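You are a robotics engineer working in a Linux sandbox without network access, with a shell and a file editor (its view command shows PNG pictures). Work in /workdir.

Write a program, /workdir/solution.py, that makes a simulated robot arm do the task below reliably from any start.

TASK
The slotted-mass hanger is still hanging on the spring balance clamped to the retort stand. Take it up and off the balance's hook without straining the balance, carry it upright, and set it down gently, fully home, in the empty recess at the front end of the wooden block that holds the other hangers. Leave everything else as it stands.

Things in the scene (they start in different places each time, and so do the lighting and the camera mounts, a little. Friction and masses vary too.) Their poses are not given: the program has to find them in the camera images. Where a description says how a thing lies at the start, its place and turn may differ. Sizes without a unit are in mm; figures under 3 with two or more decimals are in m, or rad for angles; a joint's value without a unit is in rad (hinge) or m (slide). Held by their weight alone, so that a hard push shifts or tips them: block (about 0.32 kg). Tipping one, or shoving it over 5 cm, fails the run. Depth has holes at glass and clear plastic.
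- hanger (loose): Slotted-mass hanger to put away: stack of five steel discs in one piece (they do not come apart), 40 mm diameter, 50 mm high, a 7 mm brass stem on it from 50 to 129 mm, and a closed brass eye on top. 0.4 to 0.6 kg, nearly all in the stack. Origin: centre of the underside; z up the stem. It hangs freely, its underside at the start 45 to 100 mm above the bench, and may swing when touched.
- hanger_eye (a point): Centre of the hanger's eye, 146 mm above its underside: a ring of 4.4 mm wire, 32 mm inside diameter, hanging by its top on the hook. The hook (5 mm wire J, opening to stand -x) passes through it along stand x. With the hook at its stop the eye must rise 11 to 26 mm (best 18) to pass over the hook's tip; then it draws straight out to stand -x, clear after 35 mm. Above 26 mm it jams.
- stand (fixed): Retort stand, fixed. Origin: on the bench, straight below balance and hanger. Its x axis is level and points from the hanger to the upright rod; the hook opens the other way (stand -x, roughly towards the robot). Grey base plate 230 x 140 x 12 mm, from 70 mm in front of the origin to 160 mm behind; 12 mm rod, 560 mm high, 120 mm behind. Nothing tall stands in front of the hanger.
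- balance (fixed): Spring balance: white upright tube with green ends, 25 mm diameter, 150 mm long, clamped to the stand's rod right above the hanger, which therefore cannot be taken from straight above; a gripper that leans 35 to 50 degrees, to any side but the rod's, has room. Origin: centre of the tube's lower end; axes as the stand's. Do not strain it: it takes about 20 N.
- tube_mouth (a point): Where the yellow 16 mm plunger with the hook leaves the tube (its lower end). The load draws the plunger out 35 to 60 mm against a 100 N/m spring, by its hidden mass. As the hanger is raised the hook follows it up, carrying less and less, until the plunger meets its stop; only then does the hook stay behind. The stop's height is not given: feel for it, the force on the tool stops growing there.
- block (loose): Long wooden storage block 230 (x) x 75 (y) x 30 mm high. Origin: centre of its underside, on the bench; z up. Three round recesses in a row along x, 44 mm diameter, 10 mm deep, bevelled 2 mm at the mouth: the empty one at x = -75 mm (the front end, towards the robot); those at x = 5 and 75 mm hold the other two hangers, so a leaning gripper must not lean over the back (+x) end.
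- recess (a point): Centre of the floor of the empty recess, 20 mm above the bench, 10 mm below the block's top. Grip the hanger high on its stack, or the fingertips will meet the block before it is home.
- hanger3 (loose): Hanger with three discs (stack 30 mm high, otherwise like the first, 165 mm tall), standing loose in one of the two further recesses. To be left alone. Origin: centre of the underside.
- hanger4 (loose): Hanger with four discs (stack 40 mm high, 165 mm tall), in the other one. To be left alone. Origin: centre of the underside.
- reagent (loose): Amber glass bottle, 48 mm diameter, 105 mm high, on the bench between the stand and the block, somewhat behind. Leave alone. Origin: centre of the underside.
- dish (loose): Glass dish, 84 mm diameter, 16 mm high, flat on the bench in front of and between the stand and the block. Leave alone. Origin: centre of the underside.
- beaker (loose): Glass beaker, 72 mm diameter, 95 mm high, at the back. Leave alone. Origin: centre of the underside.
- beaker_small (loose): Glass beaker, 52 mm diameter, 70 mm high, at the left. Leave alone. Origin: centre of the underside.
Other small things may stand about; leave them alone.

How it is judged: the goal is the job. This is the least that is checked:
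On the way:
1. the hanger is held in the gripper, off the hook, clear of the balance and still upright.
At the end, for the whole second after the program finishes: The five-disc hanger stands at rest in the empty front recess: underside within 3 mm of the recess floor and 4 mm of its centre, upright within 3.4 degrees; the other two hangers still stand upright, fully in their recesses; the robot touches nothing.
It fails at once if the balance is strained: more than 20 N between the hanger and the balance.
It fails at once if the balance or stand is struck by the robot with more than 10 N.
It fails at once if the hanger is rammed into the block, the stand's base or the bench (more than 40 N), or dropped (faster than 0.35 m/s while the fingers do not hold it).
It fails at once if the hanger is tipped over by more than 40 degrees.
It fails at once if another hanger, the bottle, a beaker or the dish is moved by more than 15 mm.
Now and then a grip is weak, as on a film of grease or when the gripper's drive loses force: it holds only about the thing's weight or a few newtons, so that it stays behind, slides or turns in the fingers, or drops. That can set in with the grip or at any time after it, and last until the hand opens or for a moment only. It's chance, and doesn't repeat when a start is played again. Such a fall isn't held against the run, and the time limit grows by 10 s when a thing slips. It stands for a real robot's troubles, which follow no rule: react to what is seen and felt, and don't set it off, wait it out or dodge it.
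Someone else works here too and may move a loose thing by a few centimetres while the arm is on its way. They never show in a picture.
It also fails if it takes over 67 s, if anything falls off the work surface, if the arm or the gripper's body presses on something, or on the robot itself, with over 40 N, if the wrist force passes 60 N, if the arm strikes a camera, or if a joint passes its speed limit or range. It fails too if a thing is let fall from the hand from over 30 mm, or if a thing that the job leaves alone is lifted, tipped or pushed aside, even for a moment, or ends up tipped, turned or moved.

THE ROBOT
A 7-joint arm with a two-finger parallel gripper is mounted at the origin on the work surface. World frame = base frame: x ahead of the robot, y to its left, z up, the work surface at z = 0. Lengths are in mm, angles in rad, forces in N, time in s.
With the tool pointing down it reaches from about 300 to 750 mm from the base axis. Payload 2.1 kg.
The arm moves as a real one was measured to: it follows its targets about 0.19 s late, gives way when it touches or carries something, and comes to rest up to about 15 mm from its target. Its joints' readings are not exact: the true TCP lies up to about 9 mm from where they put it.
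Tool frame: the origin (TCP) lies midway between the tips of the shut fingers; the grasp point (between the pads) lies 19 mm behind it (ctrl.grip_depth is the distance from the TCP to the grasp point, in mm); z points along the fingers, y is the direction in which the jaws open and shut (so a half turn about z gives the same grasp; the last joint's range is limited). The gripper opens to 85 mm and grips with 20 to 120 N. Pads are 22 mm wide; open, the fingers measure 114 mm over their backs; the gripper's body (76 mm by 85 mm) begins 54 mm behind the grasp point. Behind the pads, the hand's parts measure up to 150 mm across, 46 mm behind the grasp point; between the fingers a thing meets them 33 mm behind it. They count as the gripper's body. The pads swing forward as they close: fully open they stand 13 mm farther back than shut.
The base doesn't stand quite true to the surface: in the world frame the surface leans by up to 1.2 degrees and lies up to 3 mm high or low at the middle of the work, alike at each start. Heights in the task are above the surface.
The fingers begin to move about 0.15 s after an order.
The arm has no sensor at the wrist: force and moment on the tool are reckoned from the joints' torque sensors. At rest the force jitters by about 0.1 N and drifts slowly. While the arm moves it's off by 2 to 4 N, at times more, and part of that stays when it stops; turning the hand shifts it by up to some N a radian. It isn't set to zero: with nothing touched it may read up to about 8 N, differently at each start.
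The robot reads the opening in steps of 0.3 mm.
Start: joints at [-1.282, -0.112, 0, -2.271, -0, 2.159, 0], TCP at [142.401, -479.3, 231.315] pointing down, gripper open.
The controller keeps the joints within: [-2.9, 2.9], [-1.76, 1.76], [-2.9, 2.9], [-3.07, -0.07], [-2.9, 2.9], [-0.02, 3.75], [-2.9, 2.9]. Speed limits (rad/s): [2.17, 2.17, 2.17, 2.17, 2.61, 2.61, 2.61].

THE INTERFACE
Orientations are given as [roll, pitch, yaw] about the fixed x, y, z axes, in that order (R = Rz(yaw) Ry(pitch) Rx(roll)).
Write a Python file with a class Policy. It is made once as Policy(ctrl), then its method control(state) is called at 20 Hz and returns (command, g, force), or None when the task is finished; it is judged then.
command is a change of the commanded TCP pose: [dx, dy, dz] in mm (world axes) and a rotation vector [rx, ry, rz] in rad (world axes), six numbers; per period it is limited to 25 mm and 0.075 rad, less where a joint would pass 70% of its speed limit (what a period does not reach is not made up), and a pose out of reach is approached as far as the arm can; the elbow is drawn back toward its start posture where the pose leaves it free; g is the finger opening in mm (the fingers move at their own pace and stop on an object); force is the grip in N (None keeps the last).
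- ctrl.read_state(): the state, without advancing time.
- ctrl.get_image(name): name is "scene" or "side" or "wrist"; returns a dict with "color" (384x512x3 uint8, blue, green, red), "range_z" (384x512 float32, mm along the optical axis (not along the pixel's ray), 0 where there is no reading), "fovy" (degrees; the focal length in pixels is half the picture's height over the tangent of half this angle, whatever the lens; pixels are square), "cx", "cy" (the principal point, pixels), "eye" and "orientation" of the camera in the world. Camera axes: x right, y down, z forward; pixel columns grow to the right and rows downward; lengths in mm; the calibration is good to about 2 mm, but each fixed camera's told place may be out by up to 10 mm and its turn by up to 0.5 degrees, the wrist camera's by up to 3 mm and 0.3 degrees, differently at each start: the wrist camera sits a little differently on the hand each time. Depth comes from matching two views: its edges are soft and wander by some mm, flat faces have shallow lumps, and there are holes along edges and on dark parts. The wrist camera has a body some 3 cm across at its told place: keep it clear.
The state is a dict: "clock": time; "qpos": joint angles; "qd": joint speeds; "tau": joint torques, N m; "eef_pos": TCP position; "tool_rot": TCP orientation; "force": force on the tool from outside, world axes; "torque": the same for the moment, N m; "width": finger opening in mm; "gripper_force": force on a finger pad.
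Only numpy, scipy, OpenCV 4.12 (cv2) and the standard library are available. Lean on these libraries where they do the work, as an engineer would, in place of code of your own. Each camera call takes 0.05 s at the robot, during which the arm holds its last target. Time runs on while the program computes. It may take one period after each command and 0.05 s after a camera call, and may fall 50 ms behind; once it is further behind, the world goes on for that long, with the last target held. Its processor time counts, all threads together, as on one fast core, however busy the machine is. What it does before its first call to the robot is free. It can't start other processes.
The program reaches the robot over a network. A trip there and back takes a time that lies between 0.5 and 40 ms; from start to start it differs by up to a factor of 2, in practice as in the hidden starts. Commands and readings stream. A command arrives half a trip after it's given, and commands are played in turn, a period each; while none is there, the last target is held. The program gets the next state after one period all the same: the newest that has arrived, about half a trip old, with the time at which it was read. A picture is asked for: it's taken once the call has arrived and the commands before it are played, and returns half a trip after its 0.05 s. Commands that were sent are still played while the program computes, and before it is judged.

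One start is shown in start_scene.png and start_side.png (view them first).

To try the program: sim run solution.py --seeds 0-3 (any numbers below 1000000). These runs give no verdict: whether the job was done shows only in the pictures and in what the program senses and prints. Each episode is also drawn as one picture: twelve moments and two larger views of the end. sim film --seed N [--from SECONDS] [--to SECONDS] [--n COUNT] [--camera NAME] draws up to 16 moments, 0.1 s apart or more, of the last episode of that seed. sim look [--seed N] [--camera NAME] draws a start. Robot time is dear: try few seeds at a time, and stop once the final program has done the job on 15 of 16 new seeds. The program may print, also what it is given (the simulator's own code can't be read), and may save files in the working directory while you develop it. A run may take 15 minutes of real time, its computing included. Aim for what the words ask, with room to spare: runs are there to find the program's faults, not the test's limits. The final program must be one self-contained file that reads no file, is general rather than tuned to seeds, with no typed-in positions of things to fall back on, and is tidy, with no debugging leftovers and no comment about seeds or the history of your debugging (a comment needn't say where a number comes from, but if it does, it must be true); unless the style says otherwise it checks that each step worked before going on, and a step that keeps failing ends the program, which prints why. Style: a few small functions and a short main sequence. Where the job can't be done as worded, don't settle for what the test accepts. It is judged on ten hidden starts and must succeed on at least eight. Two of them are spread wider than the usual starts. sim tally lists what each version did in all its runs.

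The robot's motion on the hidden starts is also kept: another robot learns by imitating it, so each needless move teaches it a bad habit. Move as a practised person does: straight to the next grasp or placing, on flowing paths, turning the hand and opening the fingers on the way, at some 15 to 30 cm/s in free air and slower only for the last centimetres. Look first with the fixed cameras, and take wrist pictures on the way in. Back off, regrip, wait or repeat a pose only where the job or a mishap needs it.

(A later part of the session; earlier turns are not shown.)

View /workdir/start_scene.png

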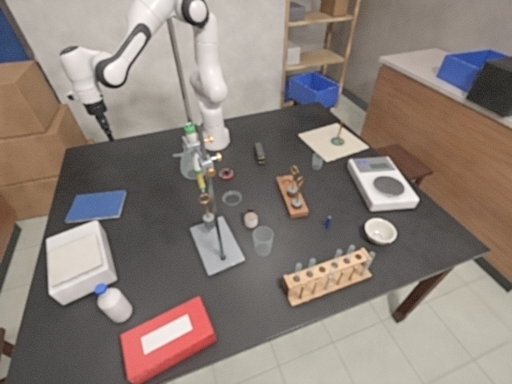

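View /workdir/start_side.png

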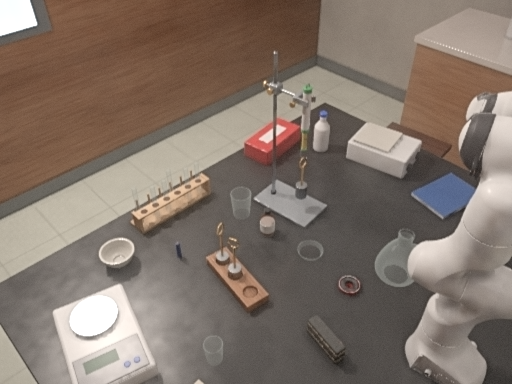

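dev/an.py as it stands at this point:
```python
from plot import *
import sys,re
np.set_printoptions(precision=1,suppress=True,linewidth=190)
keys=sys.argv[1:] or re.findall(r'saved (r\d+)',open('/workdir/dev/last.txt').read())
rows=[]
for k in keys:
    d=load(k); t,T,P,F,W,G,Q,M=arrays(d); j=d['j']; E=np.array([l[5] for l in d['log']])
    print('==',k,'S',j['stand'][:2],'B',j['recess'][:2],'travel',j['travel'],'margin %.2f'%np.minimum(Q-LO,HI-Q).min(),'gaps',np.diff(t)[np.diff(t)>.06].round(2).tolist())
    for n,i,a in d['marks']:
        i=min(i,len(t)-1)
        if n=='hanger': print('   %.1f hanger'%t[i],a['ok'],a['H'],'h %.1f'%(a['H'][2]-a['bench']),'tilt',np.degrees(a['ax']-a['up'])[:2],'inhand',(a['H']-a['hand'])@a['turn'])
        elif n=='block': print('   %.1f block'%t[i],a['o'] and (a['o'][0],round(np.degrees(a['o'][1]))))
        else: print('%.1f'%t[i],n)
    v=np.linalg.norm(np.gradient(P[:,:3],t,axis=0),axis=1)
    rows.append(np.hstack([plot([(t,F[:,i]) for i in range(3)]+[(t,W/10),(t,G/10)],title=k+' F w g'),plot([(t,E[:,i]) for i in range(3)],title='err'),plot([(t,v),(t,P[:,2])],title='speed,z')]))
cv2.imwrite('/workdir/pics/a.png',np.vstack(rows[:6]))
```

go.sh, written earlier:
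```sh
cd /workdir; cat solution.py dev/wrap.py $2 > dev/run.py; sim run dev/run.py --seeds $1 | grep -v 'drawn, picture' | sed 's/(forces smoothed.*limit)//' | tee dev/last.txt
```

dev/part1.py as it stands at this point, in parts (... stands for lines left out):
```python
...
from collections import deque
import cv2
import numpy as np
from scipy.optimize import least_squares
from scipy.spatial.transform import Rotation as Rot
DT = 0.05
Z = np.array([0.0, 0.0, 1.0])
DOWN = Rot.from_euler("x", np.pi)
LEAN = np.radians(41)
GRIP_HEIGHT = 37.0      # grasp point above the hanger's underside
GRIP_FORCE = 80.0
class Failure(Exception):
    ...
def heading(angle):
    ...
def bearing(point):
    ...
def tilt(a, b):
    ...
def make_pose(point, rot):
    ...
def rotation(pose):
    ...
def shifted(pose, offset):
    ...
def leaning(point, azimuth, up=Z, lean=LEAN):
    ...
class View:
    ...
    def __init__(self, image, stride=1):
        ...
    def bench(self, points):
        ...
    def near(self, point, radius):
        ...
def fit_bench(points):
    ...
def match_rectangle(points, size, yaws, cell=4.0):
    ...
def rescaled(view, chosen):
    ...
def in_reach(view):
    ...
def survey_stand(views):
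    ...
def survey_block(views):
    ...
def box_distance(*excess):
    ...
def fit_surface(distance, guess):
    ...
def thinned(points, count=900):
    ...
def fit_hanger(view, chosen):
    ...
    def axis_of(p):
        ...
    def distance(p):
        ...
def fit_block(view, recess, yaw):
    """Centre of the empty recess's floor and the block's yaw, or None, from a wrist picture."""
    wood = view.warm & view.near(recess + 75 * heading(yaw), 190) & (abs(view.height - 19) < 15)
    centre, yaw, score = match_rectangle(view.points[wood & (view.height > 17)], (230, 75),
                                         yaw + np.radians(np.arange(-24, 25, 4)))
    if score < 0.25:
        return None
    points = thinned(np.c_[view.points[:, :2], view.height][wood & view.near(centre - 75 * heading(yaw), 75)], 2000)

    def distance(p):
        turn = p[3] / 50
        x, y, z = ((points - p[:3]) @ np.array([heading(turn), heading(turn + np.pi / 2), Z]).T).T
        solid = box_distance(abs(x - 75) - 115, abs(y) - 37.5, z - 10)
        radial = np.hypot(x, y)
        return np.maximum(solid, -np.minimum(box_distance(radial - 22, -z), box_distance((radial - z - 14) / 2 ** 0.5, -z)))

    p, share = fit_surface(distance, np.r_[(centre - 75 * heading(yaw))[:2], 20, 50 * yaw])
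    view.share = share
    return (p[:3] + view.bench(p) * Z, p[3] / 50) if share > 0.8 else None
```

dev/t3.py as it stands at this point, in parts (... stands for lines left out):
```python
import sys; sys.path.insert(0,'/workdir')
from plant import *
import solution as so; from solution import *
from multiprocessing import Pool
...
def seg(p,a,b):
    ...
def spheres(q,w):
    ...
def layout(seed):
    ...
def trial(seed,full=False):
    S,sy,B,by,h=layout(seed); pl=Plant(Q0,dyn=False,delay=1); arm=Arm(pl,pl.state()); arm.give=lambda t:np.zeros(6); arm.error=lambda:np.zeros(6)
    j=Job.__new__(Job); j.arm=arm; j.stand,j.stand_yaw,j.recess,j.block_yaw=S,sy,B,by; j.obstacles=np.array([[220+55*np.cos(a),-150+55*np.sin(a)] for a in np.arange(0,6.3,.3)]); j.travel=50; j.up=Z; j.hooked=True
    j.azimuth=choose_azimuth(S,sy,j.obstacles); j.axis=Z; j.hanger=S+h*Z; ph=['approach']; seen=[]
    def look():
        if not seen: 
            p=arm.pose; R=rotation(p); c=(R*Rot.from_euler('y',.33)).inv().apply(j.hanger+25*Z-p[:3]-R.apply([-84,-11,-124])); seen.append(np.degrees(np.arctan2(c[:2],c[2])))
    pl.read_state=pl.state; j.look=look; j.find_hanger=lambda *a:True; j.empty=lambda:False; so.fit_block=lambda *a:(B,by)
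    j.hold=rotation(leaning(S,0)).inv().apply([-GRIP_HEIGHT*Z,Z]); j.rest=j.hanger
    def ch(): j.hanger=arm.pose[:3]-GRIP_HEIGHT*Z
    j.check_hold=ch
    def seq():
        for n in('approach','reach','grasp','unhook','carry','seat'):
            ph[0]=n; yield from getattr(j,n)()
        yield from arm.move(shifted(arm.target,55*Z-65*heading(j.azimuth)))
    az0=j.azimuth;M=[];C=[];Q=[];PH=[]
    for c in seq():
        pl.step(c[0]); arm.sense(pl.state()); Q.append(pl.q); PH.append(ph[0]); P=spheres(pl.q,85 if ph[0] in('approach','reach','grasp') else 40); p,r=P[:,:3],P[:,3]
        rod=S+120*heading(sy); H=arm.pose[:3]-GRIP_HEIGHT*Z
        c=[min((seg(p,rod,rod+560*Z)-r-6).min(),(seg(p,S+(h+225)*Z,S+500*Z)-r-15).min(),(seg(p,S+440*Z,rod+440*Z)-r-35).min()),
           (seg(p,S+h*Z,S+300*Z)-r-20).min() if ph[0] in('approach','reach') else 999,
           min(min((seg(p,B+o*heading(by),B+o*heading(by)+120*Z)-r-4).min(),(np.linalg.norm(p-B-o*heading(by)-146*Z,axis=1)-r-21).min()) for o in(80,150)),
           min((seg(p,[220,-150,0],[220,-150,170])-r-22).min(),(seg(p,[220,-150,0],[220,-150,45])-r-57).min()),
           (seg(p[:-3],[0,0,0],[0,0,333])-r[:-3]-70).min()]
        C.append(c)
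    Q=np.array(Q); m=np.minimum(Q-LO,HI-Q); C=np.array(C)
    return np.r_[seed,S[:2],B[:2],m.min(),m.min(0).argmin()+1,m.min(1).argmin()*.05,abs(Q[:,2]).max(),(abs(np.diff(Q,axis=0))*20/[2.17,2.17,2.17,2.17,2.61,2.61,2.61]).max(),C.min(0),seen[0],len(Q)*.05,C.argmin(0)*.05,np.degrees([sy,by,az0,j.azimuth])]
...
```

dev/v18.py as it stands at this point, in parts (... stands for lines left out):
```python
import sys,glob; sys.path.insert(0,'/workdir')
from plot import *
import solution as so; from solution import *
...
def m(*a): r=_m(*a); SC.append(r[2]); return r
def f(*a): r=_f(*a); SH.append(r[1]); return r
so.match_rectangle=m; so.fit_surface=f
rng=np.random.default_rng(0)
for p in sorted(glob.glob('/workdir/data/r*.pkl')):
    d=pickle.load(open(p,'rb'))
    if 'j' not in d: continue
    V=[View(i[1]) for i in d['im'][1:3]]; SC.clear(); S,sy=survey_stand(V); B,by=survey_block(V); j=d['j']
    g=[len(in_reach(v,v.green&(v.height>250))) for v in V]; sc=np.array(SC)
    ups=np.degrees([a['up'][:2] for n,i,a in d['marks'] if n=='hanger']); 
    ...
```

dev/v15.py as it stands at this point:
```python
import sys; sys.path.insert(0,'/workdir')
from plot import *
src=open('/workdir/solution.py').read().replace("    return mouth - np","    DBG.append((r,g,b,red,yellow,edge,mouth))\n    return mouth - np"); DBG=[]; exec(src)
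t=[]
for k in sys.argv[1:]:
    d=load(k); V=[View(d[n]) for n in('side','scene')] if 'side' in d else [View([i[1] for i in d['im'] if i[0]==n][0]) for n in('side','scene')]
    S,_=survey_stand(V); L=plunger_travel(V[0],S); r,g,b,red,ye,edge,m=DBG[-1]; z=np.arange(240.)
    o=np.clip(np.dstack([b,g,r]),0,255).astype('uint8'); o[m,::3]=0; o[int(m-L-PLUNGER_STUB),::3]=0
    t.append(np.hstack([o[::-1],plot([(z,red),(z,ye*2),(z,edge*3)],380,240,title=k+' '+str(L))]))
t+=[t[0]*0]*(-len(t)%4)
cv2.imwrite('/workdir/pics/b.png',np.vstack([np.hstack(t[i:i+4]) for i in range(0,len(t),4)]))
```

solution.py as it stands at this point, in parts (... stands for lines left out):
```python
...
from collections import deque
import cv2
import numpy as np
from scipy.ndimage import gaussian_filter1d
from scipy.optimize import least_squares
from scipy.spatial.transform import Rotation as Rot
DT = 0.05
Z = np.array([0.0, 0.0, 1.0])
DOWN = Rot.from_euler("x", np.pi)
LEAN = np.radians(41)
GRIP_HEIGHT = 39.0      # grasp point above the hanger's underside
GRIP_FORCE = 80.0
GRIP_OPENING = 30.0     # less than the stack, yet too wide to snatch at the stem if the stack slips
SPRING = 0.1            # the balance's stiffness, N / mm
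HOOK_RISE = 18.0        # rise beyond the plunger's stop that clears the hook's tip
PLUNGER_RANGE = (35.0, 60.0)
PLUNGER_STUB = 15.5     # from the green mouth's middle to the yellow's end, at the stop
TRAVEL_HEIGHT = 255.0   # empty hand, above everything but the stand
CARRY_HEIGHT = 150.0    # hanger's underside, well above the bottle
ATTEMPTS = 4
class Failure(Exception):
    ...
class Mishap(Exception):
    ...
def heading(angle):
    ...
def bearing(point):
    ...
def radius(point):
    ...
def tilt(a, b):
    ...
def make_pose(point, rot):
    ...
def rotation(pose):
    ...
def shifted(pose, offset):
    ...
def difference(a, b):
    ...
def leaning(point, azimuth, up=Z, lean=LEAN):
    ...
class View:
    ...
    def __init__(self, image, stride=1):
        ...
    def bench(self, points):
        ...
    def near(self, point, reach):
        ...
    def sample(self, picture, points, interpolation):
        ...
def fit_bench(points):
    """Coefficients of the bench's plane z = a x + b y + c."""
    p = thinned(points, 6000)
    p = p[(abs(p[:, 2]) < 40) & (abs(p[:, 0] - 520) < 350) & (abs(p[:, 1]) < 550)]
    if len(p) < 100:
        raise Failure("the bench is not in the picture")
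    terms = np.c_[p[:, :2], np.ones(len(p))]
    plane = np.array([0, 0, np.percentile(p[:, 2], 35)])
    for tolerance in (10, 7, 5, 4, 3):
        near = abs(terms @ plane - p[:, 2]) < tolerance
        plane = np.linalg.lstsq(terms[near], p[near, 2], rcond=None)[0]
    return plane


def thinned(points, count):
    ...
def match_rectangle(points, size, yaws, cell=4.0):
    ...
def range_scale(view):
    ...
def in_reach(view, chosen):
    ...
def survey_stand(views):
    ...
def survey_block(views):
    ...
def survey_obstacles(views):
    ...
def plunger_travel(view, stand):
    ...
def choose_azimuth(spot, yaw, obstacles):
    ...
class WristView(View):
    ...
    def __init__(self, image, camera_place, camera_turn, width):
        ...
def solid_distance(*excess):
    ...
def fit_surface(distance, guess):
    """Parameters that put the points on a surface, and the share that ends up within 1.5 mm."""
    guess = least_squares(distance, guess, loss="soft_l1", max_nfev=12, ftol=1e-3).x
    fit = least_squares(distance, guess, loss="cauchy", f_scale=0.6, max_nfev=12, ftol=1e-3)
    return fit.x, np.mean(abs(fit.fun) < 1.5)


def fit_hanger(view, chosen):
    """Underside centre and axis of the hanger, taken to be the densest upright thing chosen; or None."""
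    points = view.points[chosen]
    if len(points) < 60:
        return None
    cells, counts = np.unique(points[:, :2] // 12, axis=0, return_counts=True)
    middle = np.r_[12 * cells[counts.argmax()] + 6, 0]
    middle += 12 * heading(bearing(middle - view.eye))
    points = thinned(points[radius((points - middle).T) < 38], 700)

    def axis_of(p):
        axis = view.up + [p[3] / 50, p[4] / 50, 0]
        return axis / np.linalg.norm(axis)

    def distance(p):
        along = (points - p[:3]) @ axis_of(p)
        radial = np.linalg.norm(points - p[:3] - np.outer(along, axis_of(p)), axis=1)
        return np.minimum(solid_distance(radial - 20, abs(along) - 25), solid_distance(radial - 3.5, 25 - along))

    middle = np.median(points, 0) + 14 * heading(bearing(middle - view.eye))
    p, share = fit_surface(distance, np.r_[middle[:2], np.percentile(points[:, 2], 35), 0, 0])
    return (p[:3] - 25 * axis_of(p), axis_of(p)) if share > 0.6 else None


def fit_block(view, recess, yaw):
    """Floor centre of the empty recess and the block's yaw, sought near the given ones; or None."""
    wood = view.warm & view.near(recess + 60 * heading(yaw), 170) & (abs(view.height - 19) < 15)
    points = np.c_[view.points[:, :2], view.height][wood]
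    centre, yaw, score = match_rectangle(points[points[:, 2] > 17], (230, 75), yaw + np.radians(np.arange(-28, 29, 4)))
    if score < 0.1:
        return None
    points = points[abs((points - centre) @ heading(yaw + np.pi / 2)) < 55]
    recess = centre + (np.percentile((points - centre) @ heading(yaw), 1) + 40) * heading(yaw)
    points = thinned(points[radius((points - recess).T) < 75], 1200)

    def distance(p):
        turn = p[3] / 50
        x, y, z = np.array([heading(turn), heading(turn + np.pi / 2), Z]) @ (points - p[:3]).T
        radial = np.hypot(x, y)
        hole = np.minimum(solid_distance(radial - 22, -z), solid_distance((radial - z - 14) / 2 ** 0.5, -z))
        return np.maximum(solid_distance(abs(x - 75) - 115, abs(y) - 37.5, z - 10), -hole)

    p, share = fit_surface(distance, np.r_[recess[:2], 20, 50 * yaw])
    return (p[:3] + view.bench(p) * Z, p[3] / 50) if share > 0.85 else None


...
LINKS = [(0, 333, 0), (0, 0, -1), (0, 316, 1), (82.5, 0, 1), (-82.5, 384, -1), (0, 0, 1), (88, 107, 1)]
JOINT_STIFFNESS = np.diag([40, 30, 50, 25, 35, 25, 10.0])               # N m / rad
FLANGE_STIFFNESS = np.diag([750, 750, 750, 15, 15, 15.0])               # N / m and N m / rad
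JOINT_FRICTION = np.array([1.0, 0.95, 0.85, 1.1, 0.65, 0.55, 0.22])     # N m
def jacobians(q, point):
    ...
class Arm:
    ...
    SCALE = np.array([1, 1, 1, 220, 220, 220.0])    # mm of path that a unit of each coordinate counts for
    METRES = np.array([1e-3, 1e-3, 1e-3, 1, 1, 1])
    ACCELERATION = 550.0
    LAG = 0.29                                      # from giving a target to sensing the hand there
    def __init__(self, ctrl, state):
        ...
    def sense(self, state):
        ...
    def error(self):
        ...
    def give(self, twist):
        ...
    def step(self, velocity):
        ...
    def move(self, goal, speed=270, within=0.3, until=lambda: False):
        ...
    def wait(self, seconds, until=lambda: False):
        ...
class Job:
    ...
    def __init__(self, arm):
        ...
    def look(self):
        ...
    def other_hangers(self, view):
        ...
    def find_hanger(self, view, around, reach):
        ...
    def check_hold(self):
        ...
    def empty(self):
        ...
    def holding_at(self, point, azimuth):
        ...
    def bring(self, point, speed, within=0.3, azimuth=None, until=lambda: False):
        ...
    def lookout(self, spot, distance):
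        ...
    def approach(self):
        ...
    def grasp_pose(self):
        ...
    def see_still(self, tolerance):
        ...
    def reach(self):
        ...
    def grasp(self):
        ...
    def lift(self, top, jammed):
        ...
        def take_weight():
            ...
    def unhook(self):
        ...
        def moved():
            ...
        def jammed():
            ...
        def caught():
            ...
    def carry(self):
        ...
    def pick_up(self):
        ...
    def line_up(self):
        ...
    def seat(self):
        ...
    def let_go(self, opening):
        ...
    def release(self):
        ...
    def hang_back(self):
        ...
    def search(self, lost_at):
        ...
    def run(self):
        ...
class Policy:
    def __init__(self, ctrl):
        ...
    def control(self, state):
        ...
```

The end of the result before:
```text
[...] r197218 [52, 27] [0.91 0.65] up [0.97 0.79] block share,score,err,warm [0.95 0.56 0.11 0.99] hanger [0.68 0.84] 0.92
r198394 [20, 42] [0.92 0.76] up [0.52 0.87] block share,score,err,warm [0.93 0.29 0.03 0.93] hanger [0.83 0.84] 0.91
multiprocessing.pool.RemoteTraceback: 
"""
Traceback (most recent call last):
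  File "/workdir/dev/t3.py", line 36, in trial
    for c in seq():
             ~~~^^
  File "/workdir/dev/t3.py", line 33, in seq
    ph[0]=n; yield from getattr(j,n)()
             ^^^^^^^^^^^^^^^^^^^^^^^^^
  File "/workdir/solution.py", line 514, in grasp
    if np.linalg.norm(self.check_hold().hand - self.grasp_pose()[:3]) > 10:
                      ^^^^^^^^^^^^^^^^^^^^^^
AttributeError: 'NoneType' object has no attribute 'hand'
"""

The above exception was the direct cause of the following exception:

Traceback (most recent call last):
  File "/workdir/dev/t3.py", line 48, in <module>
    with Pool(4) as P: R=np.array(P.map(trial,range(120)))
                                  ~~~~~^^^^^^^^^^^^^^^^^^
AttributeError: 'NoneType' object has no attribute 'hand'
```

```bash
cd /workdir; export OMP_NUM_THREADS=1 OPENBLAS_NUM_THREADS=1; python3 - <<'E'
s=open('solution.py').read()
s=s.replace('''    plane = np.array([0, 0, np.percentile(p[:, 2], 35)])
    for tolerance in (10, 7, 5, 4, 3):
        near = abs(terms @ plane - p[:, 2]) < tolerance
''','''    plane = np.array([0, 0, np.percentile(p[:, 2], 20)])
    for above, below in ((5, 15), (4, 15), (4, 10), (4, 7), (4, 4), (3, 3)):    # things stand on it, not under it
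        height = p[:, 2] - terms @ plane
        near = (-below < height) & (height < above)
''')
s=s.replace("ends up within 1.5 mm","ends up within 2 mm").replace("abs(fit.fun) < 1.5","abs(fit.fun) < 2").replace("if share > 0.6 else","if share > 0.55 else").replace("if share > 0.85 else","if share > 0.8 else")
s=s.replace('''    wood = view.warm & view.near(recess + 60 * heading(yaw), 170) & (abs(view.height - 19) < 15)
    points = np.c_[view.points[:, :2], view.height][wood]''','''    wood = (view.warm & (abs(view.height - 19) < 15)) | (abs(view.height - 30) < 1.5)     # glare pales the top
    points = np.c_[view.points[:, :2], view.height][wood & view.near(recess + 60 * heading(yaw), 170)]''')
open('solution.py','w').write(s)
s=open('dev/t3.py').read()
s=s.replace("    def ch(): j.hanger=arm.pose[:3]-GRIP_HEIGHT*Z","    def ch():\n        j.hanger=arm.pose[:3]-GRIP_HEIGHT*Z; j.hand=arm.pose[:3]; return j").replace("force=np","force=np")
open('dev/t3.py','w').write(s)
s=open('dev/v18.py').read()
s=s.replace("[a['up'][:2] for n,i,a in d['marks'] if n=='hanger']","[View(d['im'][a['im']][1],2).up[:2] for n,i,a in d['marks'] if n=='hanger']").replace("g,sc,","g,sc,S[:2].round(),(B-j['recess'])[:2].round(),")
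open('dev/v18.py','w').write(s)
E
python3 dev/v18.py; python3 dev/t3.py | grep -E '^(stand|margin|flask|others|q3)'; wc -l solution.py; sed -n '395,700p' solution.py
```

```text
r160857 [41, 8] [0.84 0.57] [583. 257.] [-25.  16.] up [0.5  0.44] block share,score,err,warm [0.96 0.47 0.01 1.  ] hanger [0.76 0.91] 0.96
r162550 [21, 45] [0.92 0.67] [662. 138.] [-9. 14.] up [0.6  0.29] block share,score,err,warm [0.95 0.38 0.02 1.  ] hanger [0.84 0.9 ] 0.96
r164114 [17, 17] [0.88 0.67] [566. 224.] [-16.   2.] up [0.34 0.4 ] block share,score,err,warm [0.97 0.61 0.13 1.  ] hanger [0.76 0.87] 0.97
r165359 [6, 38] [0.83 0.56] [ 645. -249.] [-13.  29.] up [0.93 0.75] block share,score,err,warm [0.96 0.5  0.02 0.99] hanger [0.78 0.88] 0.77
r169396 [67, 15] [0.8  0.73] [474. 361.] [4. 8.] up [0.81 0.77] block share,score,err,warm [0.94 0.39 0.05 0.99] hanger [0.79 0.89] 0.95
r179251 [76, 12] [0.92 0.72] [523. 291.] [7. 7.] up [0.71 0.66] block share,score,err,warm [0.95 0.38 0.1  1.  ] hanger [0.79 0.91] 0.97
r187065 [19, 51] [0.86 0.68] [ 676. -181.] [-6. 10.] up [0.74 0.64] block share,score,err,warm [0.96 0.5  0.05 0.94] hanger [0.74 0.85] 0.93
r191126 [2, 37] [0.92 0.64] [ 633. -180.] [-17.   7.] up [0.85 0.7 ] block share,score,err,warm [0.96 0.57 0.24 0.72] hanger [0.8  0.88] 0.76
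r196031 [4, 55] [0.9  0.57] [ 657. -254.] [-4.  9.] up [0.98 1.38] block share,score,err,warm [0.96 0.53 0.27 0.95] hanger [0.84 0.88] 0.94
r197139 [8, 38] [0.86 0.79] [ 611. -193.] [-9. 11.] up [0.87 1.04] block share,score,err,warm [0.96 0.5  0.03 0.88] hanger [0.75 0.86] 0.86
r197218 [52, 27] [0.9  0.62] [ 459. -147.] [-10.   1.] up [0.97 0.79] block share,score,err,warm [0.96 0.56 0.1  0.99] hanger [0.74 0.89] 0.93
r198394 [20, 42] [0.92 0.73] [ 667. -274.] [-2. -8.] up [0.52 0.87] block share,score,err,warm [0.94 0.34 0.06 0.93] hanger [0.87 0.87] 0.93
margin [0.1  0.19 0.32 0.46 0.56]
q3 [0.19 0.23 0.33 0.42 0.46]
stand [15.73 17.93 18.16 18.17 18.17]
others [21.56 27.26 46.26 62.28 64.29]
flask [ 17.64  26.51  69.82 148.73 162.22]
682 solution.py
                return
            yield self.step(np.zeros(6))


# ------------------------------------------------------------------- the job

class Job:
    """What is known of the scene, and the steps of the job."""

    def __init__(self, arm):
        self.arm = arm
        wrist = arm.ctrl.get_image("wrist")
        to_hand = rotation(arm.pose).inv()
        self.camera_place = to_hand.apply(wrist["eye"] - arm.pose[:3])
        self.camera_turn = to_hand * Rot.from_euler("xyz", wrist["orientation"])
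        views = [View(arm.ctrl.get_image(name)) for name in ("side", "scene")]
        self.stand, self.stand_yaw = survey_stand(views)
        self.recess, self.block_yaw = survey_block(views)
        self.obstacles = survey_obstacles(views)
        self.travel = plunger_travel(views[0], self.stand)
        if not PLUNGER_RANGE[0] - 7 < self.travel < PLUNGER_RANGE[1] + 7:
            print("the plunger's length cannot be made out; the hook will be felt for")
            self.travel = np.mean(PLUNGER_RANGE)
        self.azimuth = choose_azimuth(self.stand, self.stand_yaw, self.obstacles)
        self.up, self.hooked = Z, True
        self.hanger = self.axis = None      # underside centre and axis, in the world
        self.hold = None                    # the same in the hand's frame
        self.rest = None                    # underside centre before the grasp
        arm.sense(arm.ctrl.read_state())

    def look(self):
        view = WristView(self.arm.ctrl.get_image("wrist"), self.camera_place, self.camera_turn, self.arm.width)
        self.arm.sense(self.arm.ctrl.read_state())
        self.up = view.up
        return view

    def other_hangers(self, view):
        along = heading(self.block_yaw)
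        return view.near(self.recess + 80 * along, 34) | view.near(self.recess + 150 * along, 34)

    def find_hanger(self, view, around, reach):
        """Update the hanger's place from a picture; returns whether it was seen."""
        between = (view.height > 19) & (view.points[:, 2] < view.eye[2] + 20)
        block = (view.warm & (view.height < 35)) | (self.other_hangers(view) & (view.height < 65))
        rod = view.near(self.stand + 120 * heading(self.stand_yaw), 35)
        found = fit_hanger(view, view.near(around, reach) & between & ~(block | rod | view.gripper))
        if found:
            self.hanger, self.axis = found
        return bool(found)

    def check_hold(self):
        """Look how the hanger lies in the hand; returns the picture."""
        view = self.look()
        seen = self.find_hanger(view, view.hand, 40)
        if not seen or self.empty() or np.linalg.norm(self.hanger - view.hand) > 68:
            raise Mishap("the hanger is not in the fingers")
        self.hold = view.hand_turn.inv().apply([self.hanger - view.hand, self.axis])
        return view

    def empty(self):
        return not 35 < self.arm.width < 44

    def holding_at(self, point, azimuth):
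        """The hand's pose that has the held hanger upright with its underside at point."""
        rot = rotation(leaning(point, azimuth, self.up))
        rot = tilt(rot.apply(self.hold[1]), self.up) * rot
        return make_pose(point - rot.apply(self.hold[0]), rot)

    def bring(self, point, speed, within=0.3, azimuth=None, until=lambda: False):
        """Move the held hanger's underside to point, watching that it stays in the fingers."""
        goal = self.holding_at(point, self.azimuth if azimuth is None else azimuth)
        stopped = yield from self.arm.move(goal, speed, within, lambda: self.empty() or until())
        if self.empty():
            raise Mishap("the hanger slipped out of the fingers")
        return stopped

    def lookout(self, spot, distance):
        return leaning(spot - distance * heading(self.azimuth) + TRAVEL_HEIGHT * Z, self.azimuth)

    def approach(self):
        """Travel to the stand, turning the hand and then leaning it, and find the hanger on the way."""
        lookout = self.lookout(self.stand, 150)
        turned = lookout + (self.arm.pose - lookout) * [0.35, 0.35, 0.35, 0, 0.9, 0.25]
        yield from self.arm.move(turned, within=70)
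        for within in (50, 15, 0.3):
            yield from self.arm.move(lookout, within=within)
            if self.find_hanger(self.look(), self.stand, 60):
                return
        raise Failure("the hanger is not below the balance")

    def grasp_pose(self):
        """High on the stack, and 3 mm short of its axis to keep the palm off the stem."""
        return leaning(self.hanger + GRIP_HEIGHT * self.up - 3 * heading(self.azimuth), self.azimuth, self.up)

    def see_still(self, tolerance):
        """Look at the hanger, again and again if it has moved; returns whether it was seen."""
        seen = False
        for _ in range(15):
            before = self.hanger
            seen = self.find_hanger(self.look(), before, 60)
            if seen and np.linalg.norm(self.hanger - before) < tolerance:
                break
            tolerance = 1.5
            yield from self.arm.wait(0.2)
        return seen

    def reach(self):
        """Come down behind the hanger and look at it again from close by."""
        yield from self.arm.move(shifted(self.grasp_pose(), 30 * Z - 55 * heading(self.azimuth)), within=20)
        if not (yield from self.see_still(10)):
            raise Failure("the hanger is not where it was seen")

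    def grasp(self):
        """Close the fingers high on the stack."""
        arm, goal, self.rest = self.arm, self.grasp_pose(), self.hanger
        yield from arm.move(goal, 110, within=2)
        arm.opening = GRIP_OPENING
        yield from arm.move(goal)
        yield from arm.wait(1.2, until=lambda: arm.width < 44)
        yield from arm.wait(0.1)
        if np.linalg.norm(self.check_hold().hand - self.grasp_pose()[:3]) > 10:
            raise Mishap("the grasp is off its mark")

    def lift(self, top, jammed):
        """Raise the hanger to top, taking over its weight from the spring; returns whether it jammed."""
        arm, grip = self.arm, self.hold[0]

        def take_weight():
            arm.load = SPRING * np.clip(arm.target[2] - GRIP_HEIGHT - self.rest[2], 0, self.travel)
            return jammed()

        if (yield from self.bring(top, 70, within=4, until=take_weight)):
            return True
        self.check_hold()
        if np.linalg.norm(self.hold[0] - grip) > 2 or arm.state["gripper_force"] < GRIP_FORCE / 2:
            raise Mishap("the grip is weak")
        return (yield from self.bring(top, 70, within=1.5, until=jammed))

    def unhook(self):
        """Lift the eye over the hook's tip and draw it out; the force tells if it is too high or low."""
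        arm, out, unloaded = self.arm, -heading(self.stand_yaw), self.arm.force
        rise = self.travel + HOOK_RISE

        def moved():
            return arm.pose[:3] + rotation(arm.pose).apply(self.hold[0]) - self.rest

        def jammed():
            return (unloaded - arm.force)[2] > SPRING * self.travel + 5.5

        def caught():
            return (unloaded - arm.force) @ out > 6.5

        for _ in range(4):
            top = self.rest + rise * self.up
            if not (yield from self.lift(top, jammed)):
                yield from self.bring(top + 70 * out, 60, until=lambda: jammed() or caught() or moved() @ out > 38)
            if moved() @ out > 38:
                self.hooked = False
                return
            rise = moved() @ self.up - 8 if jammed() and not caught() else rise + 7
            print(f"{arm.state['clock']:.1f} s: the eye met the hook; trying a rise of {rise:.0f} mm")
            yield from self.bring(self.rest + rise * self.up, 100)
            yield from arm.wait(0.4)
        raise Failure("the eye keeps catching on the hook")

    def carry(self):
        """Arc round to the front of the block, clear of the stand and of the other hangers."""
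        self.azimuth = choose_azimuth(self.recess, self.block_yaw, self.obstacles)
        turn = np.sign(bearing(self.hanger) - bearing(self.recess)) * 130 / radius(self.recess)
        if radius(self.hanger - self.recess) > 130:
            beside = min(radius(self.recess) - 45, radius(self.hanger) - 20) * heading(bearing(self.recess) + turn)
            yield from self.bring(beside + CARRY_HEIGHT * Z, 250, within=55, azimuth=self.azimuth + turn)
        yield from self.bring(self.recess - 35 * heading(self.block_yaw) + 75 * Z, 200, within=25)

    def pick_up(self):
        """Raise a hanger that stands on something."""
        self.arm.load = SPRING * self.travel
        yield from self.bring(self.hanger + (CARRY_HEIGHT - self.hanger[2]) * Z, 150, within=30)

    def line_up(self):
        """Come down over the recess, correcting by pictures that show both it and the hanger."""
        heights = [40, 20]
        for _ in range(8):
            found = fit_block(self.check_hold(), self.recess, self.block_yaw)
            if not found:
                yield from self.bring(self.recess - 45 * heading(self.block_yaw) + 75 * Z, 150)
                continue
            moved = radius(found[0] - self.recess)
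            self.recess, self.block_yaw = found
            if not heights and moved < 2.5:
                return
            height = heights.pop(0) if heights else 20
            yield from self.bring(self.recess + height * self.up, 3 * height, within=height / 6)
        raise Failure("the recess cannot be made out")

    def seat(self):
        """Lower the hanger to the recess's floor and let the floor take its weight."""
        arm = self.arm
        for _ in range(3):
            yield from self.line_up()
            base = arm.force[2]
            yield from self.bring(self.recess - 1 * self.up, 25, until=lambda: arm.force[2] > base + 10)
            arm.trimming, arm.load = False, -1.0
            yield from arm.wait(0.35)
            self.check_hold()
            if (self.hanger - self.recess) @ self.up < 2.5:
                return
            arm.trimming, arm.load = True, SPRING * self.travel
            yield from self.bring(self.recess + 35 * self.up, 60, within=2)
        raise Failure("the hanger does not go into the recess")

    def let_go(self, opening):
        self.arm.opening = opening
        yield from self.arm.wait(1.0, until=lambda: self.arm.width > 48)
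        self.arm.trimming, self.arm.load = True, 0.0

    def release(self):
        """Open and back away; returns whether the hanger then stands in the recess."""
        yield from self.let_go(70.0)
        away = shifted(self.arm.target, 55 * Z - 65 * heading(self.azimuth))
        yield from self.arm.move(away, 160, within=3)
        view = self.look()
        yield from self.arm.move(away)
        self.recess, self.block_yaw = fit_block(view, self.recess, self.block_yaw) or (self.recess, self.block_yaw)
        seen, offset = self.find_hanger(view, self.recess, 40), self.hanger - self.recess
        return seen and radius(offset) < 7 and abs(offset @ self.up) < 3

    def hang_back(self):
        """Give the hanger back to the hook and let it calm down; returns whether it hangs there."""
        arm = self.arm
        yield from arm.wait(0.3)
        sink = max(self.hanger[2] - self.rest[2], 0) if self.find_hanger(self.look(), self.stand, 70) else 0
        arm.load = 0.0
        yield from arm.move(np.r_[self.rest[:2], arm.target[2] - sink, arm.target[3:]], 80)
        yield from self.let_go(85.0)
        seen = yield from self.see_still(0)
        self.hooked = seen and np.linalg.norm(self.hanger - self.rest) < 20
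        return self.hooked

    def search(self, lost_at):
        """Find a fallen hanger by the top of its brass stem, which is only there if it stands."""
        self.arm.opening, self.azimuth = 85.0, choose_azimuth(lost_at, 0.0, self.obstacles)
        yield from self.arm.move(self.lookout(lost_at * [1, 1, 0], 90))
        for _ in range(6):
            yield from self.arm.wait(0.3)
            view = self.look()
            brass = view.warm & view.near(lost_at, 170) & (abs(view.height - 140) < 30) & ~view.gripper
            brass &= ~self.other_hangers(view)
            if brass.sum() > 3 and self.find_hanger(view, np.median(view.points[brass], 0), 40):
                self.azimuth = choose_azimuth(self.hanger, 0.0, self.obstacles)
                return
        raise Failure("the hanger fell and does not stand upright")

    def run(self):
        yield from self.approach()
        yield from self.reach()
        for _ in range(ATTEMPTS):
            try:
                yield from self.grasp()
                yield from self.unhook() if self.hooked else self.pick_up()
                yield from self.carry()
                yield from self.seat()
            except Mishap as mishap:
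                print(f"{self.arm.state['clock']:.1f} s: {mishap}")
                if self.hooked and (yield from self.hang_back()):
                    continue
            left_at = self.arm.pose[:3]
            if (yield from self.release()):
                return
            yield from self.search(left_at)
            yield from self.reach()
        raise Failure("the hanger was lost too often")


class Policy:
    def __init__(self, ctrl):
        self.ctrl, self.arm, self.steps = ctrl, None, None

    def control(self, state):
        try:
            if self.arm is None:
                self.arm = Arm(self.ctrl, state)
                self.steps = Job(self.arm).run()
            self.arm.sense(state)
            return next(self.steps, None)
        except Failure as failure:
            print(f"stopped: {failure}")
            return None
```

```bash
cd /workdir; export OMP_NUM_THREADS=1 OPENBLAS_NUM_THREADS=1; python3 - <<'E'
s=open('solution.py').read()
a=s.index("        seen = self.find_hanger(view, view.hand, 40)"); b=s.index("    def empty(self)")
s=s[:a]+'''        if self.find_hanger(view, view.hand, 40):
            self.hold = view.hand_turn.inv().apply([self.hanger - view.hand, self.axis])
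        if self.empty() or self.hold is None:
            raise Mishap("the hanger is not in the fingers")
        self.hanger = view.hand + view.hand_turn.apply(self.hold[0])
        return view

'''+s[b:]
s=s.replace("        arm, goal, self.rest = self.arm, self.grasp_pose(), self.hanger\n","        arm, goal = self.arm, self.grasp_pose()\n        self.rest, self.hold = self.hanger, None\n")
s=s.replace("between = (view.height > 19) & (view.points[:, 2] < view.eye[2] + 20)","between = (view.height > 19) & (view.height < 240) & (view.points[:, 2] < view.eye[2] + 20)")
s=s.replace('''            if (yield from self.release()):
                return
''','''            if (yield from self.release()):
                print(f"done: the hanger stands {radius(self.hanger - self.recess):.1f} mm from the recess's centre")
                return
''')
s=s.replace('''    def run(self):
''','''    def run(self):
        """The main sequence. After a mishap the hanger is grasped anew where it hangs or stands."""
''')
open('solution.py','w').write(s)
E
sh dev/go.sh 6 dev/s1.py; python3 dev/an.py | cut -c1-120 | head -30
```

View /workdir/pics/a.png

```text
seed 6: ran (19.24 s, 0.11 s of it while the program computed)
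  peaks : {'wrist_N': 4.58, 'joint_speed': 0.37}
  printed:
    7.1 s: the grip is weak
    done: the hanger stands 0.4 mm from the recess's centre
    saved r179251
1 run
== r179251 S [523.4 290.6] B [ 455.5 -175.8] travel 41.5 margin 0.23 gaps [0.37, 0.12, 0.13, 0.12, 0.13, 0.12, 0.13, 0.1
0.0 approach
   3.8 hanger True [520.1 288.7 100.3] h 91.2 tilt [4.2 0.2] inhand [107.8 -37.6 250.2]
3.8 reach
   4.6 hanger True [524.  287.8 100.8] h 91.2 tilt [-0.1  0.4] inhand [ 11.5   5.2 147. ]
4.6 grasp
   6.1 hanger True [523.4 288.7 100.6] h 90.7 tilt [ 0.1 -0.1] inhand [-21.   -1.8  30.6]
6.1 unhook
6.1 lift
   7.0 hanger True [525.5 286.3 100.6] h 90.7 tilt [-0.1  0.3] inhand [-60.2  -2.1  66.3]
7.0 hang_back
   7.4 hanger True [525.2 287.4 100.9] h 91.0 tilt [ 0.2 -0.2] inhand [-62.7  -2.4  77.8]
   8.0 hanger True [525.3 288.  101.1] h 90.9 tilt [-0.2 -0.1] inhand [-55.    4.1  69.7]
   8.2 hanger True [525.4 286.6 100.9] h 90.9 tilt [0.  0.2] inhand [-58.2   1.   70.2]
8.2 grasp
   9.6 hanger True [524.  288.2 100.8] h 90.9 tilt [ 0.3 -0.2] inhand [-22.6  -1.9  30.6]
9.6 unhook
9.6 lift
   10.5 hanger True [525.7 287.  143.1] h 133.1 tilt [-0.3 -0.1] inhand [-22.6  -1.7  30.9]
11.6 carry
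13.9 seat
13.9 line_up
   13.9 hanger True [ 430.8 -107.1  115.1] h 111.4 tilt [-0.5 -1. ] inhand [-22.6  -1.6  30.8]
   13.9 block (array([ 458.8, -176.5,   24.1]), -6)
   14.5 hanger True [ 444.3 -159.8   86.7] h 83.8 tilt [-1.  -0.6] inhand [-22.5  -1.7  30.9]
   14.5 block (array([ 457.2, -176.2,   23.2]), -6)
   14.9 hanger True [ 457.7 -174.5   56.7] h 53.7 tilt [-0.1  0.1] inhand [-22.5  -1.6  30.8]
   14.9 block (array([ 456.6, -176. ,   23. ]), -6)
   16.4 hanger True [ 456.6 -175.3   23.2] h 20.3 tilt [ 0.  -0.3] inhand [-22.4  -1.6  30.7]
16.4 release
```

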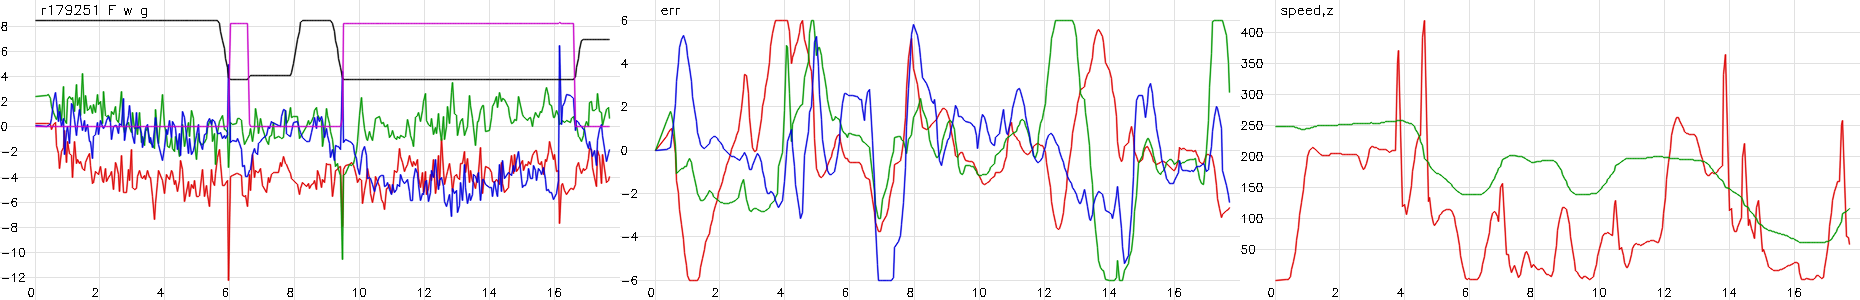

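```bash
cd /workdir; python3 - <<'E'
s=open('solution.py').read()
s=s.replace("self.hooked = seen and np.linalg.norm(self.hanger - self.rest) < 20","self.hooked = seen and self.hanger[2] > self.rest[2] - 20")
s=s.replace('''                self.azimuth = choose_azimuth(self.hanger, 0.0, self.obstacles)
''','''                self.hooked = self.hanger[2] - view.bench(self.hanger) > 37     # higher than the block
                self.azimuth = choose_azimuth(self.hanger, 0.0, self.obstacles)
''')
open('solution.py','w').write(s)
E
sim run solution.py --seeds 100-107 | sed 's/(forces smoothed.*limit)//'
```

```text
seed 100: ran (16.01 s, 0.17 s of it while the program computed)
  peaks : {'wrist_N': 5.51, 'joint_speed': 0.37}
  printed:
    done: the hanger stands 1.5 mm from the recess's centre
seed 101: ran (14.81 s, 0.08 s of it while the program computed)
  peaks : {'wrist_N': 5.83, 'joint_speed': 0.48}
  printed:
    done: the hanger stands 1.2 mm from the recess's centre
seed 102: ran (15.82 s, 0.1 s of it while the program computed)
  peaks : {'wrist_N': 4.63, 'joint_speed': 0.4}
  printed:
    done: the hanger stands 0.7 mm from the recess's centre
seed 103: ran (15.55 s, 0.17 s of it while the program computed)
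  peaks : {'wrist_N': 4.82, 'joint_speed': 0.54}
  printed:
    done: the hanger stands 1.1 mm from the recess's centre
seed 104: ran (14.91 s, 0.21 s of it while the program computed)
  peaks : {'wrist_N': 5.1, 'joint_speed': 0.39}
  printed:
    done: the hanger stands 1.1 mm from the recess's centre
seed 105: ran (16.16 s, 0.23 s of it while the program computed)
  peaks : {'wrist_N': 6.82, 'joint_speed': 0.37}
  printed:
    done: the hanger stands 1.2 mm from the recess's centre
seed 106: ran (14.87 s, 0.17 s of it while the program computed)
  peaks : {'wrist_N': 6.05, 'joint_speed': 0.5}
  printed:
    done: the hanger stands 0.9 mm from the recess's centre
seed 107: ran (15.85 s, 0.17 s of it while the program computed)
  peaks : {'wrist_N': 5.24, 'joint_speed': 0.37}
  printed:
    done: the hanger stands 1.7 mm from the recess's centre
seed 100 drawn, picture: /workdir/pics/film_44_100.png
seed 101 drawn, picture: /workdir/pics/film_44_101.png
seed 102 drawn, picture: /workdir/pics/film_44_102.png
seed 103 drawn, picture: /workdir/pics/film_44_103.png
seed 104 drawn, picture: /workdir/pics/film_44_104.png
seed 105 drawn, picture: /workdir/pics/film_44_105.png
seed 106 drawn, picture: /workdir/pics/film_44_106.png
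seed 107 drawn, picture: /workdir/pics/film_44_107.png
8 run
```

```bash
cd /workdir; sim run solution.py --seeds 108-115 | sed 's/(forces smoothed.*limit)//' | grep -v drawn; sim tally | tail -4; python3 - <<'E'
import cv2,glob,numpy as np
t=[]
for s in range(100,116):
    im=cv2.imread(sorted(glob.glob(f'/workdir/pics/film_*_{s}.png'))[-1])[675:]
    t.append(np.hstack([cv2.resize(im[90:400,130:470][::-1,::-1],(250,228)),cv2.resize(im[30:400,680:1100],(250,228))]))
cv2.imwrite('/workdir/pics/b.png',np.vstack([np.hstack(t[i:i+4]) for i in range(0,16,4)]))
E
```

View /workdir/pics/b.png

```text
seed 108: ran (16.13 s, 0.17 s of it while the program computed)
  peaks : {'wrist_N': 4.52, 'joint_speed': 0.39}
  printed:
    done: the hanger stands 1.8 mm from the recess's centre
seed 109: ran (15.17 s, 0.12 s of it while the program computed)
  peaks : {'wrist_N': 4.79, 'joint_speed': 0.45}
  printed:
    done: the hanger stands 1.9 mm from the recess's centre
seed 110: ran (14.62 s, 0.17 s of it while the program computed)
  peaks : {'wrist_N': 6.25, 'joint_speed': 0.44}
  printed:
    done: the hanger stands 1.4 mm from the recess's centre
seed 111: ran (14.97 s, 0.16 s of it while the program computed)
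  peaks : {'wrist_N': 5.12, 'joint_speed': 0.37}
  printed:
    done: the hanger stands 1.7 mm from the recess's centre
seed 112: ran (16.41 s, 0.23 s of it while the program computed)
  peaks : {'wrist_N': 7.9, 'joint_speed': 0.4}
  printed:
    done: the hanger stands 1.0 mm from the recess's centre
seed 113: ran (14.24 s, 0.2 s of it while the program computed)
  peaks : {'wrist_N': 4.86, 'joint_speed': 0.36}
  printed:
    done: the hanger stands 0.6 mm from the recess's centre
seed 114: ran (14.12 s, 0.18 s of it while the program computed)
  peaks : {'wrist_N': 4.67, 'joint_speed': 0.46}
  printed:
    done: the hanger stands 1.9 mm from the recess's centre
seed 115: ran (18.22 s, 0.08 s of it while the program computed)
  peaks : {'wrist_N': 4.6, 'joint_speed': 0.45}
  printed:
    5.7 s: the grip is weak
    done: the hanger stands 1.7 mm from the recess's centre
8 run
version 10, dev/run.py: 1 runs, on seeds 4; peak wrist force 5 N, highest fall 0 mm, largest shift of a thing to be left alone 0 mm
version 11, dev/run.py: 1 runs, on seeds 5; peak wrist force 10 N, highest fall 0 mm, largest shift of a thing to be left alone 0 mm
version 12, dev/run.py: 1 runs, on seeds 6; peak wrist force 5 N, highest fall 1 mm, largest shift of a thing to be left alone 0 mm
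version 13, solution.py as it stands: 16 runs, on seeds 100-115; peak wrist force 8 N, highest fall 0 mm, largest shift of a thing to be left alone 0 mm
```

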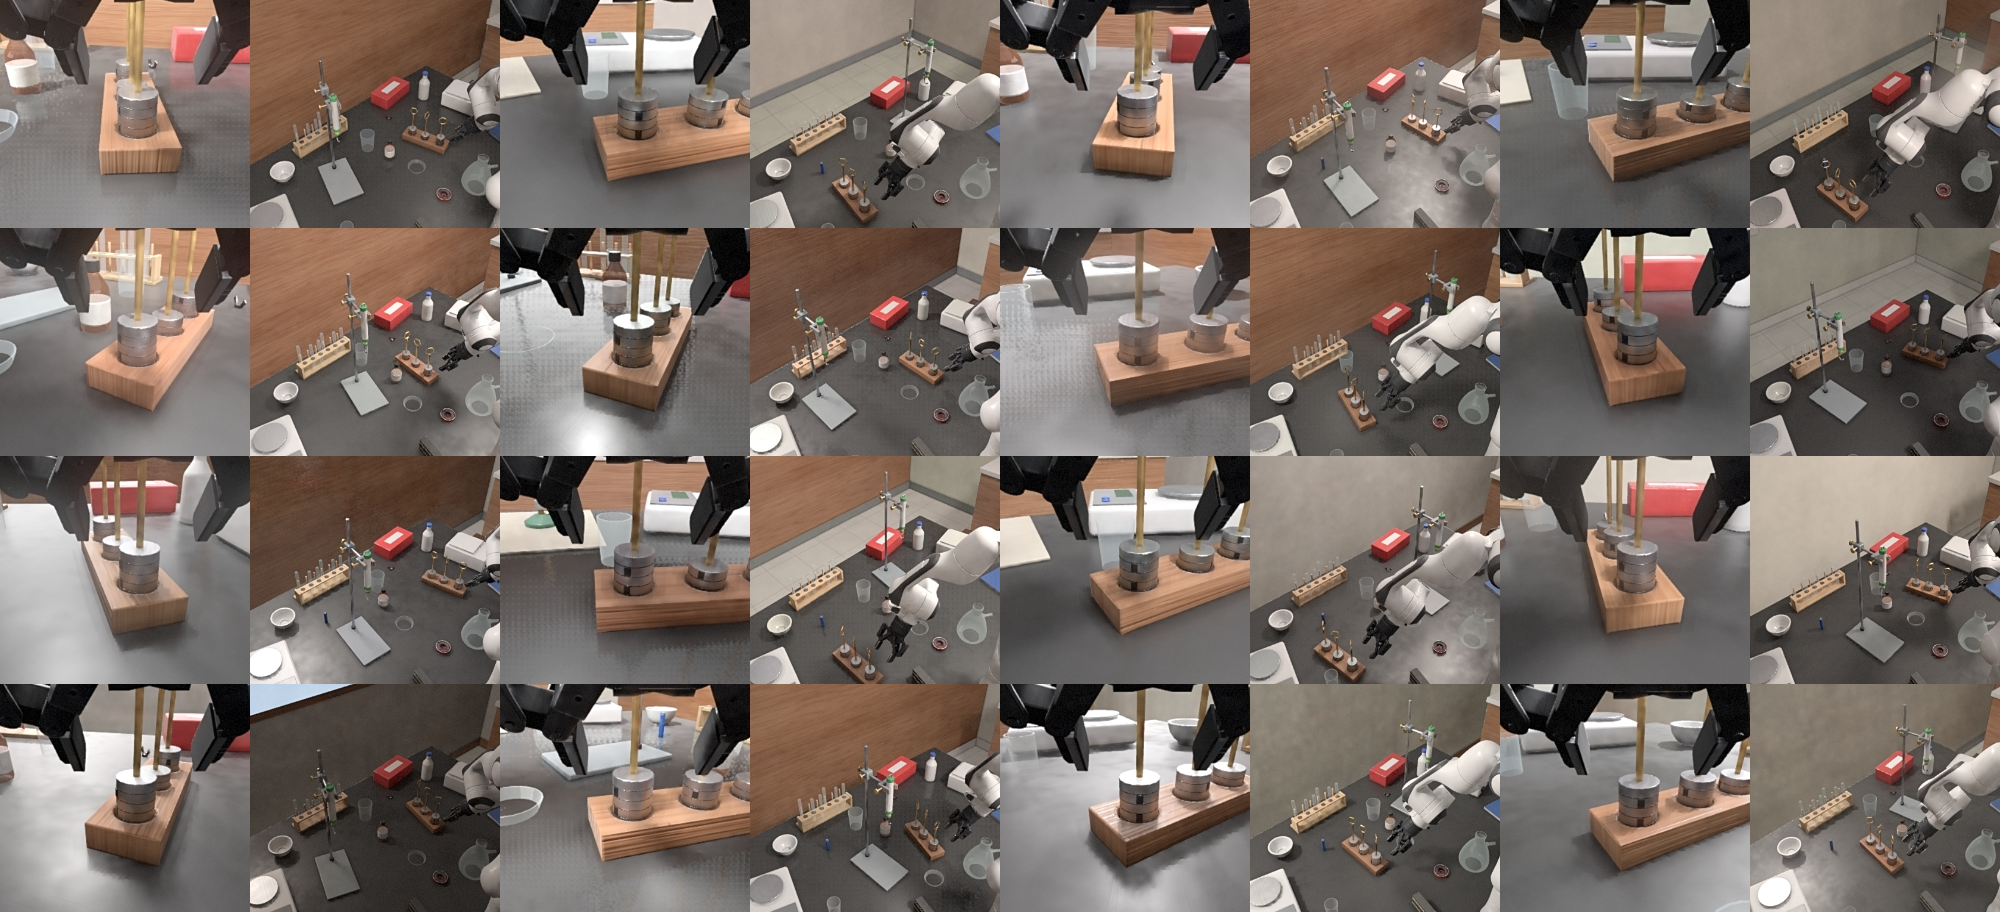

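```bash
cd /workdir; sim film --seed 115 --from 4.5 --to 8.9 --n 12 --camera wrist; sim tally; grep -n -i -E "seed|debug|open\(|pickle" solution.py; sed -n 1,35p solution.py; cp $(ls -t pics/part_* | head -1) pics/b.png
```

View /workdir/pics/b.png

```text
picture: /workdir/pics/part_3_115.png
versions 1-1: 2 runs
version 2, dev/cap.py: 8 runs, on seeds 2-9; peak wrist force 0 N, highest fall 0 mm, largest shift of a thing to be left alone 0 mm
version 3, dev/probe.py: 3 runs, on seeds 0-2; peak wrist force 1 N, highest fall 0 mm, largest shift of a thing to be left alone 0 mm
version 4, dev/run.py: 3 runs, on seeds 0-2; peak wrist force 15 N, highest fall 0 mm, largest shift of a thing to be left alone 0 mm
version 5, dev/run.py: 4 runs, on seeds 3-6; peak wrist force 6 N, highest fall 0 mm, largest shift of a thing to be left alone 0 mm
version 6, dev/run.py: 8 runs, on seeds 7-14; peak wrist force 6 N, highest fall 0 mm, largest shift of a thing to be left alone 0 mm
version 7, dev/run.py: 1 runs, on seeds 7; peak wrist force 6 N, highest fall 0 mm, largest shift of a thing to be left alone 0 mm
version 8, dev/run.py: 1 runs, on seeds 8; peak wrist force 6 N, highest fall 97 mm, largest shift of a thing to be left alone 23 mm
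version 9, dev/run.py: 3 runs, on seeds 8-10; peak wrist force 8 N, highest fall 106 mm, largest shift of a thing to be left alone 70 mm
version 10, dev/run.py: 1 runs, on seeds 4; peak wrist force 5 N, highest fall 0 mm, largest shift of a thing to be left alone 0 mm
version 11, dev/run.py: 1 runs, on seeds 5; peak wrist force 10 N, highest fall 0 mm, largest shift of a thing to be left alone 0 mm
version 12, dev/run.py: 1 runs, on seeds 6; peak wrist force 5 N, highest fall 1 mm, largest shift of a thing to be left alone 0 mm
version 13, solution.py as it stands: 16 runs, on seeds 100-115; peak wrist force 8 N, highest fall 0 mm, largest shift of a thing to be left alone 0 mm
"""Take the hanger off the spring balance and stand it in the block's empty recess.

Units: mm, rad, N, s. A pose is [x, y, z, roll, pitch, yaw] of the grasp point,
with all angles zero for a hand that points straight down.

The hand leans in obliquely from the robot's right, because joint 6 cannot
lean it straight outward. The wrist camera then rides below the fingers, where it sees
the held stack and the recess in one picture.
"""
from collections import deque

import cv2
import numpy as np
from scipy.ndimage import gaussian_filter1d
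from scipy.optimize import least_squares
from scipy.spatial.transform import Rotation as Rot

DT = 0.05
Z = np.array([0.0, 0.0, 1.0])
DOWN = Rot.from_euler("x", np.pi)
LEAN = np.radians(41)
GRIP_HEIGHT = 39.0      # grasp point above the hanger's underside
GRIP_FORCE = 80.0
GRIP_OPENING = 30.0     # less than the stack, yet too wide to snatch at the stem if the stack slips
SPRING = 0.1            # the balance's stiffness, N / mm
HOOK_RISE = 18.0        # rise beyond the plunger's stop that clears the hook's tip
PLUNGER_RANGE = (35.0, 60.0)
PLUNGER_STUB = 15.5     # from the green mouth's middle to the yellow's end, at the stop
TRAVEL_HEIGHT = 255.0   # empty hand, above everything but the stand
CARRY_HEIGHT = 150.0    # hanger's underside, well above the bottle
ATTEMPTS = 4


class Failure(Exception):
    """The job cannot go on; the message says why."""
```

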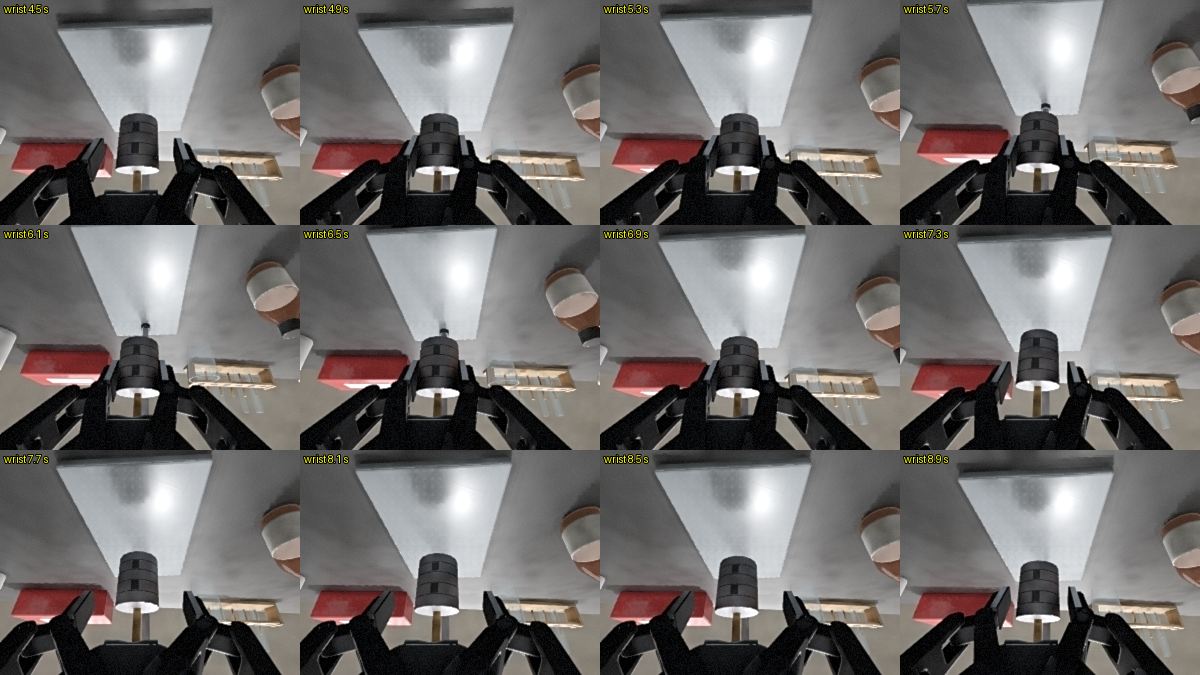

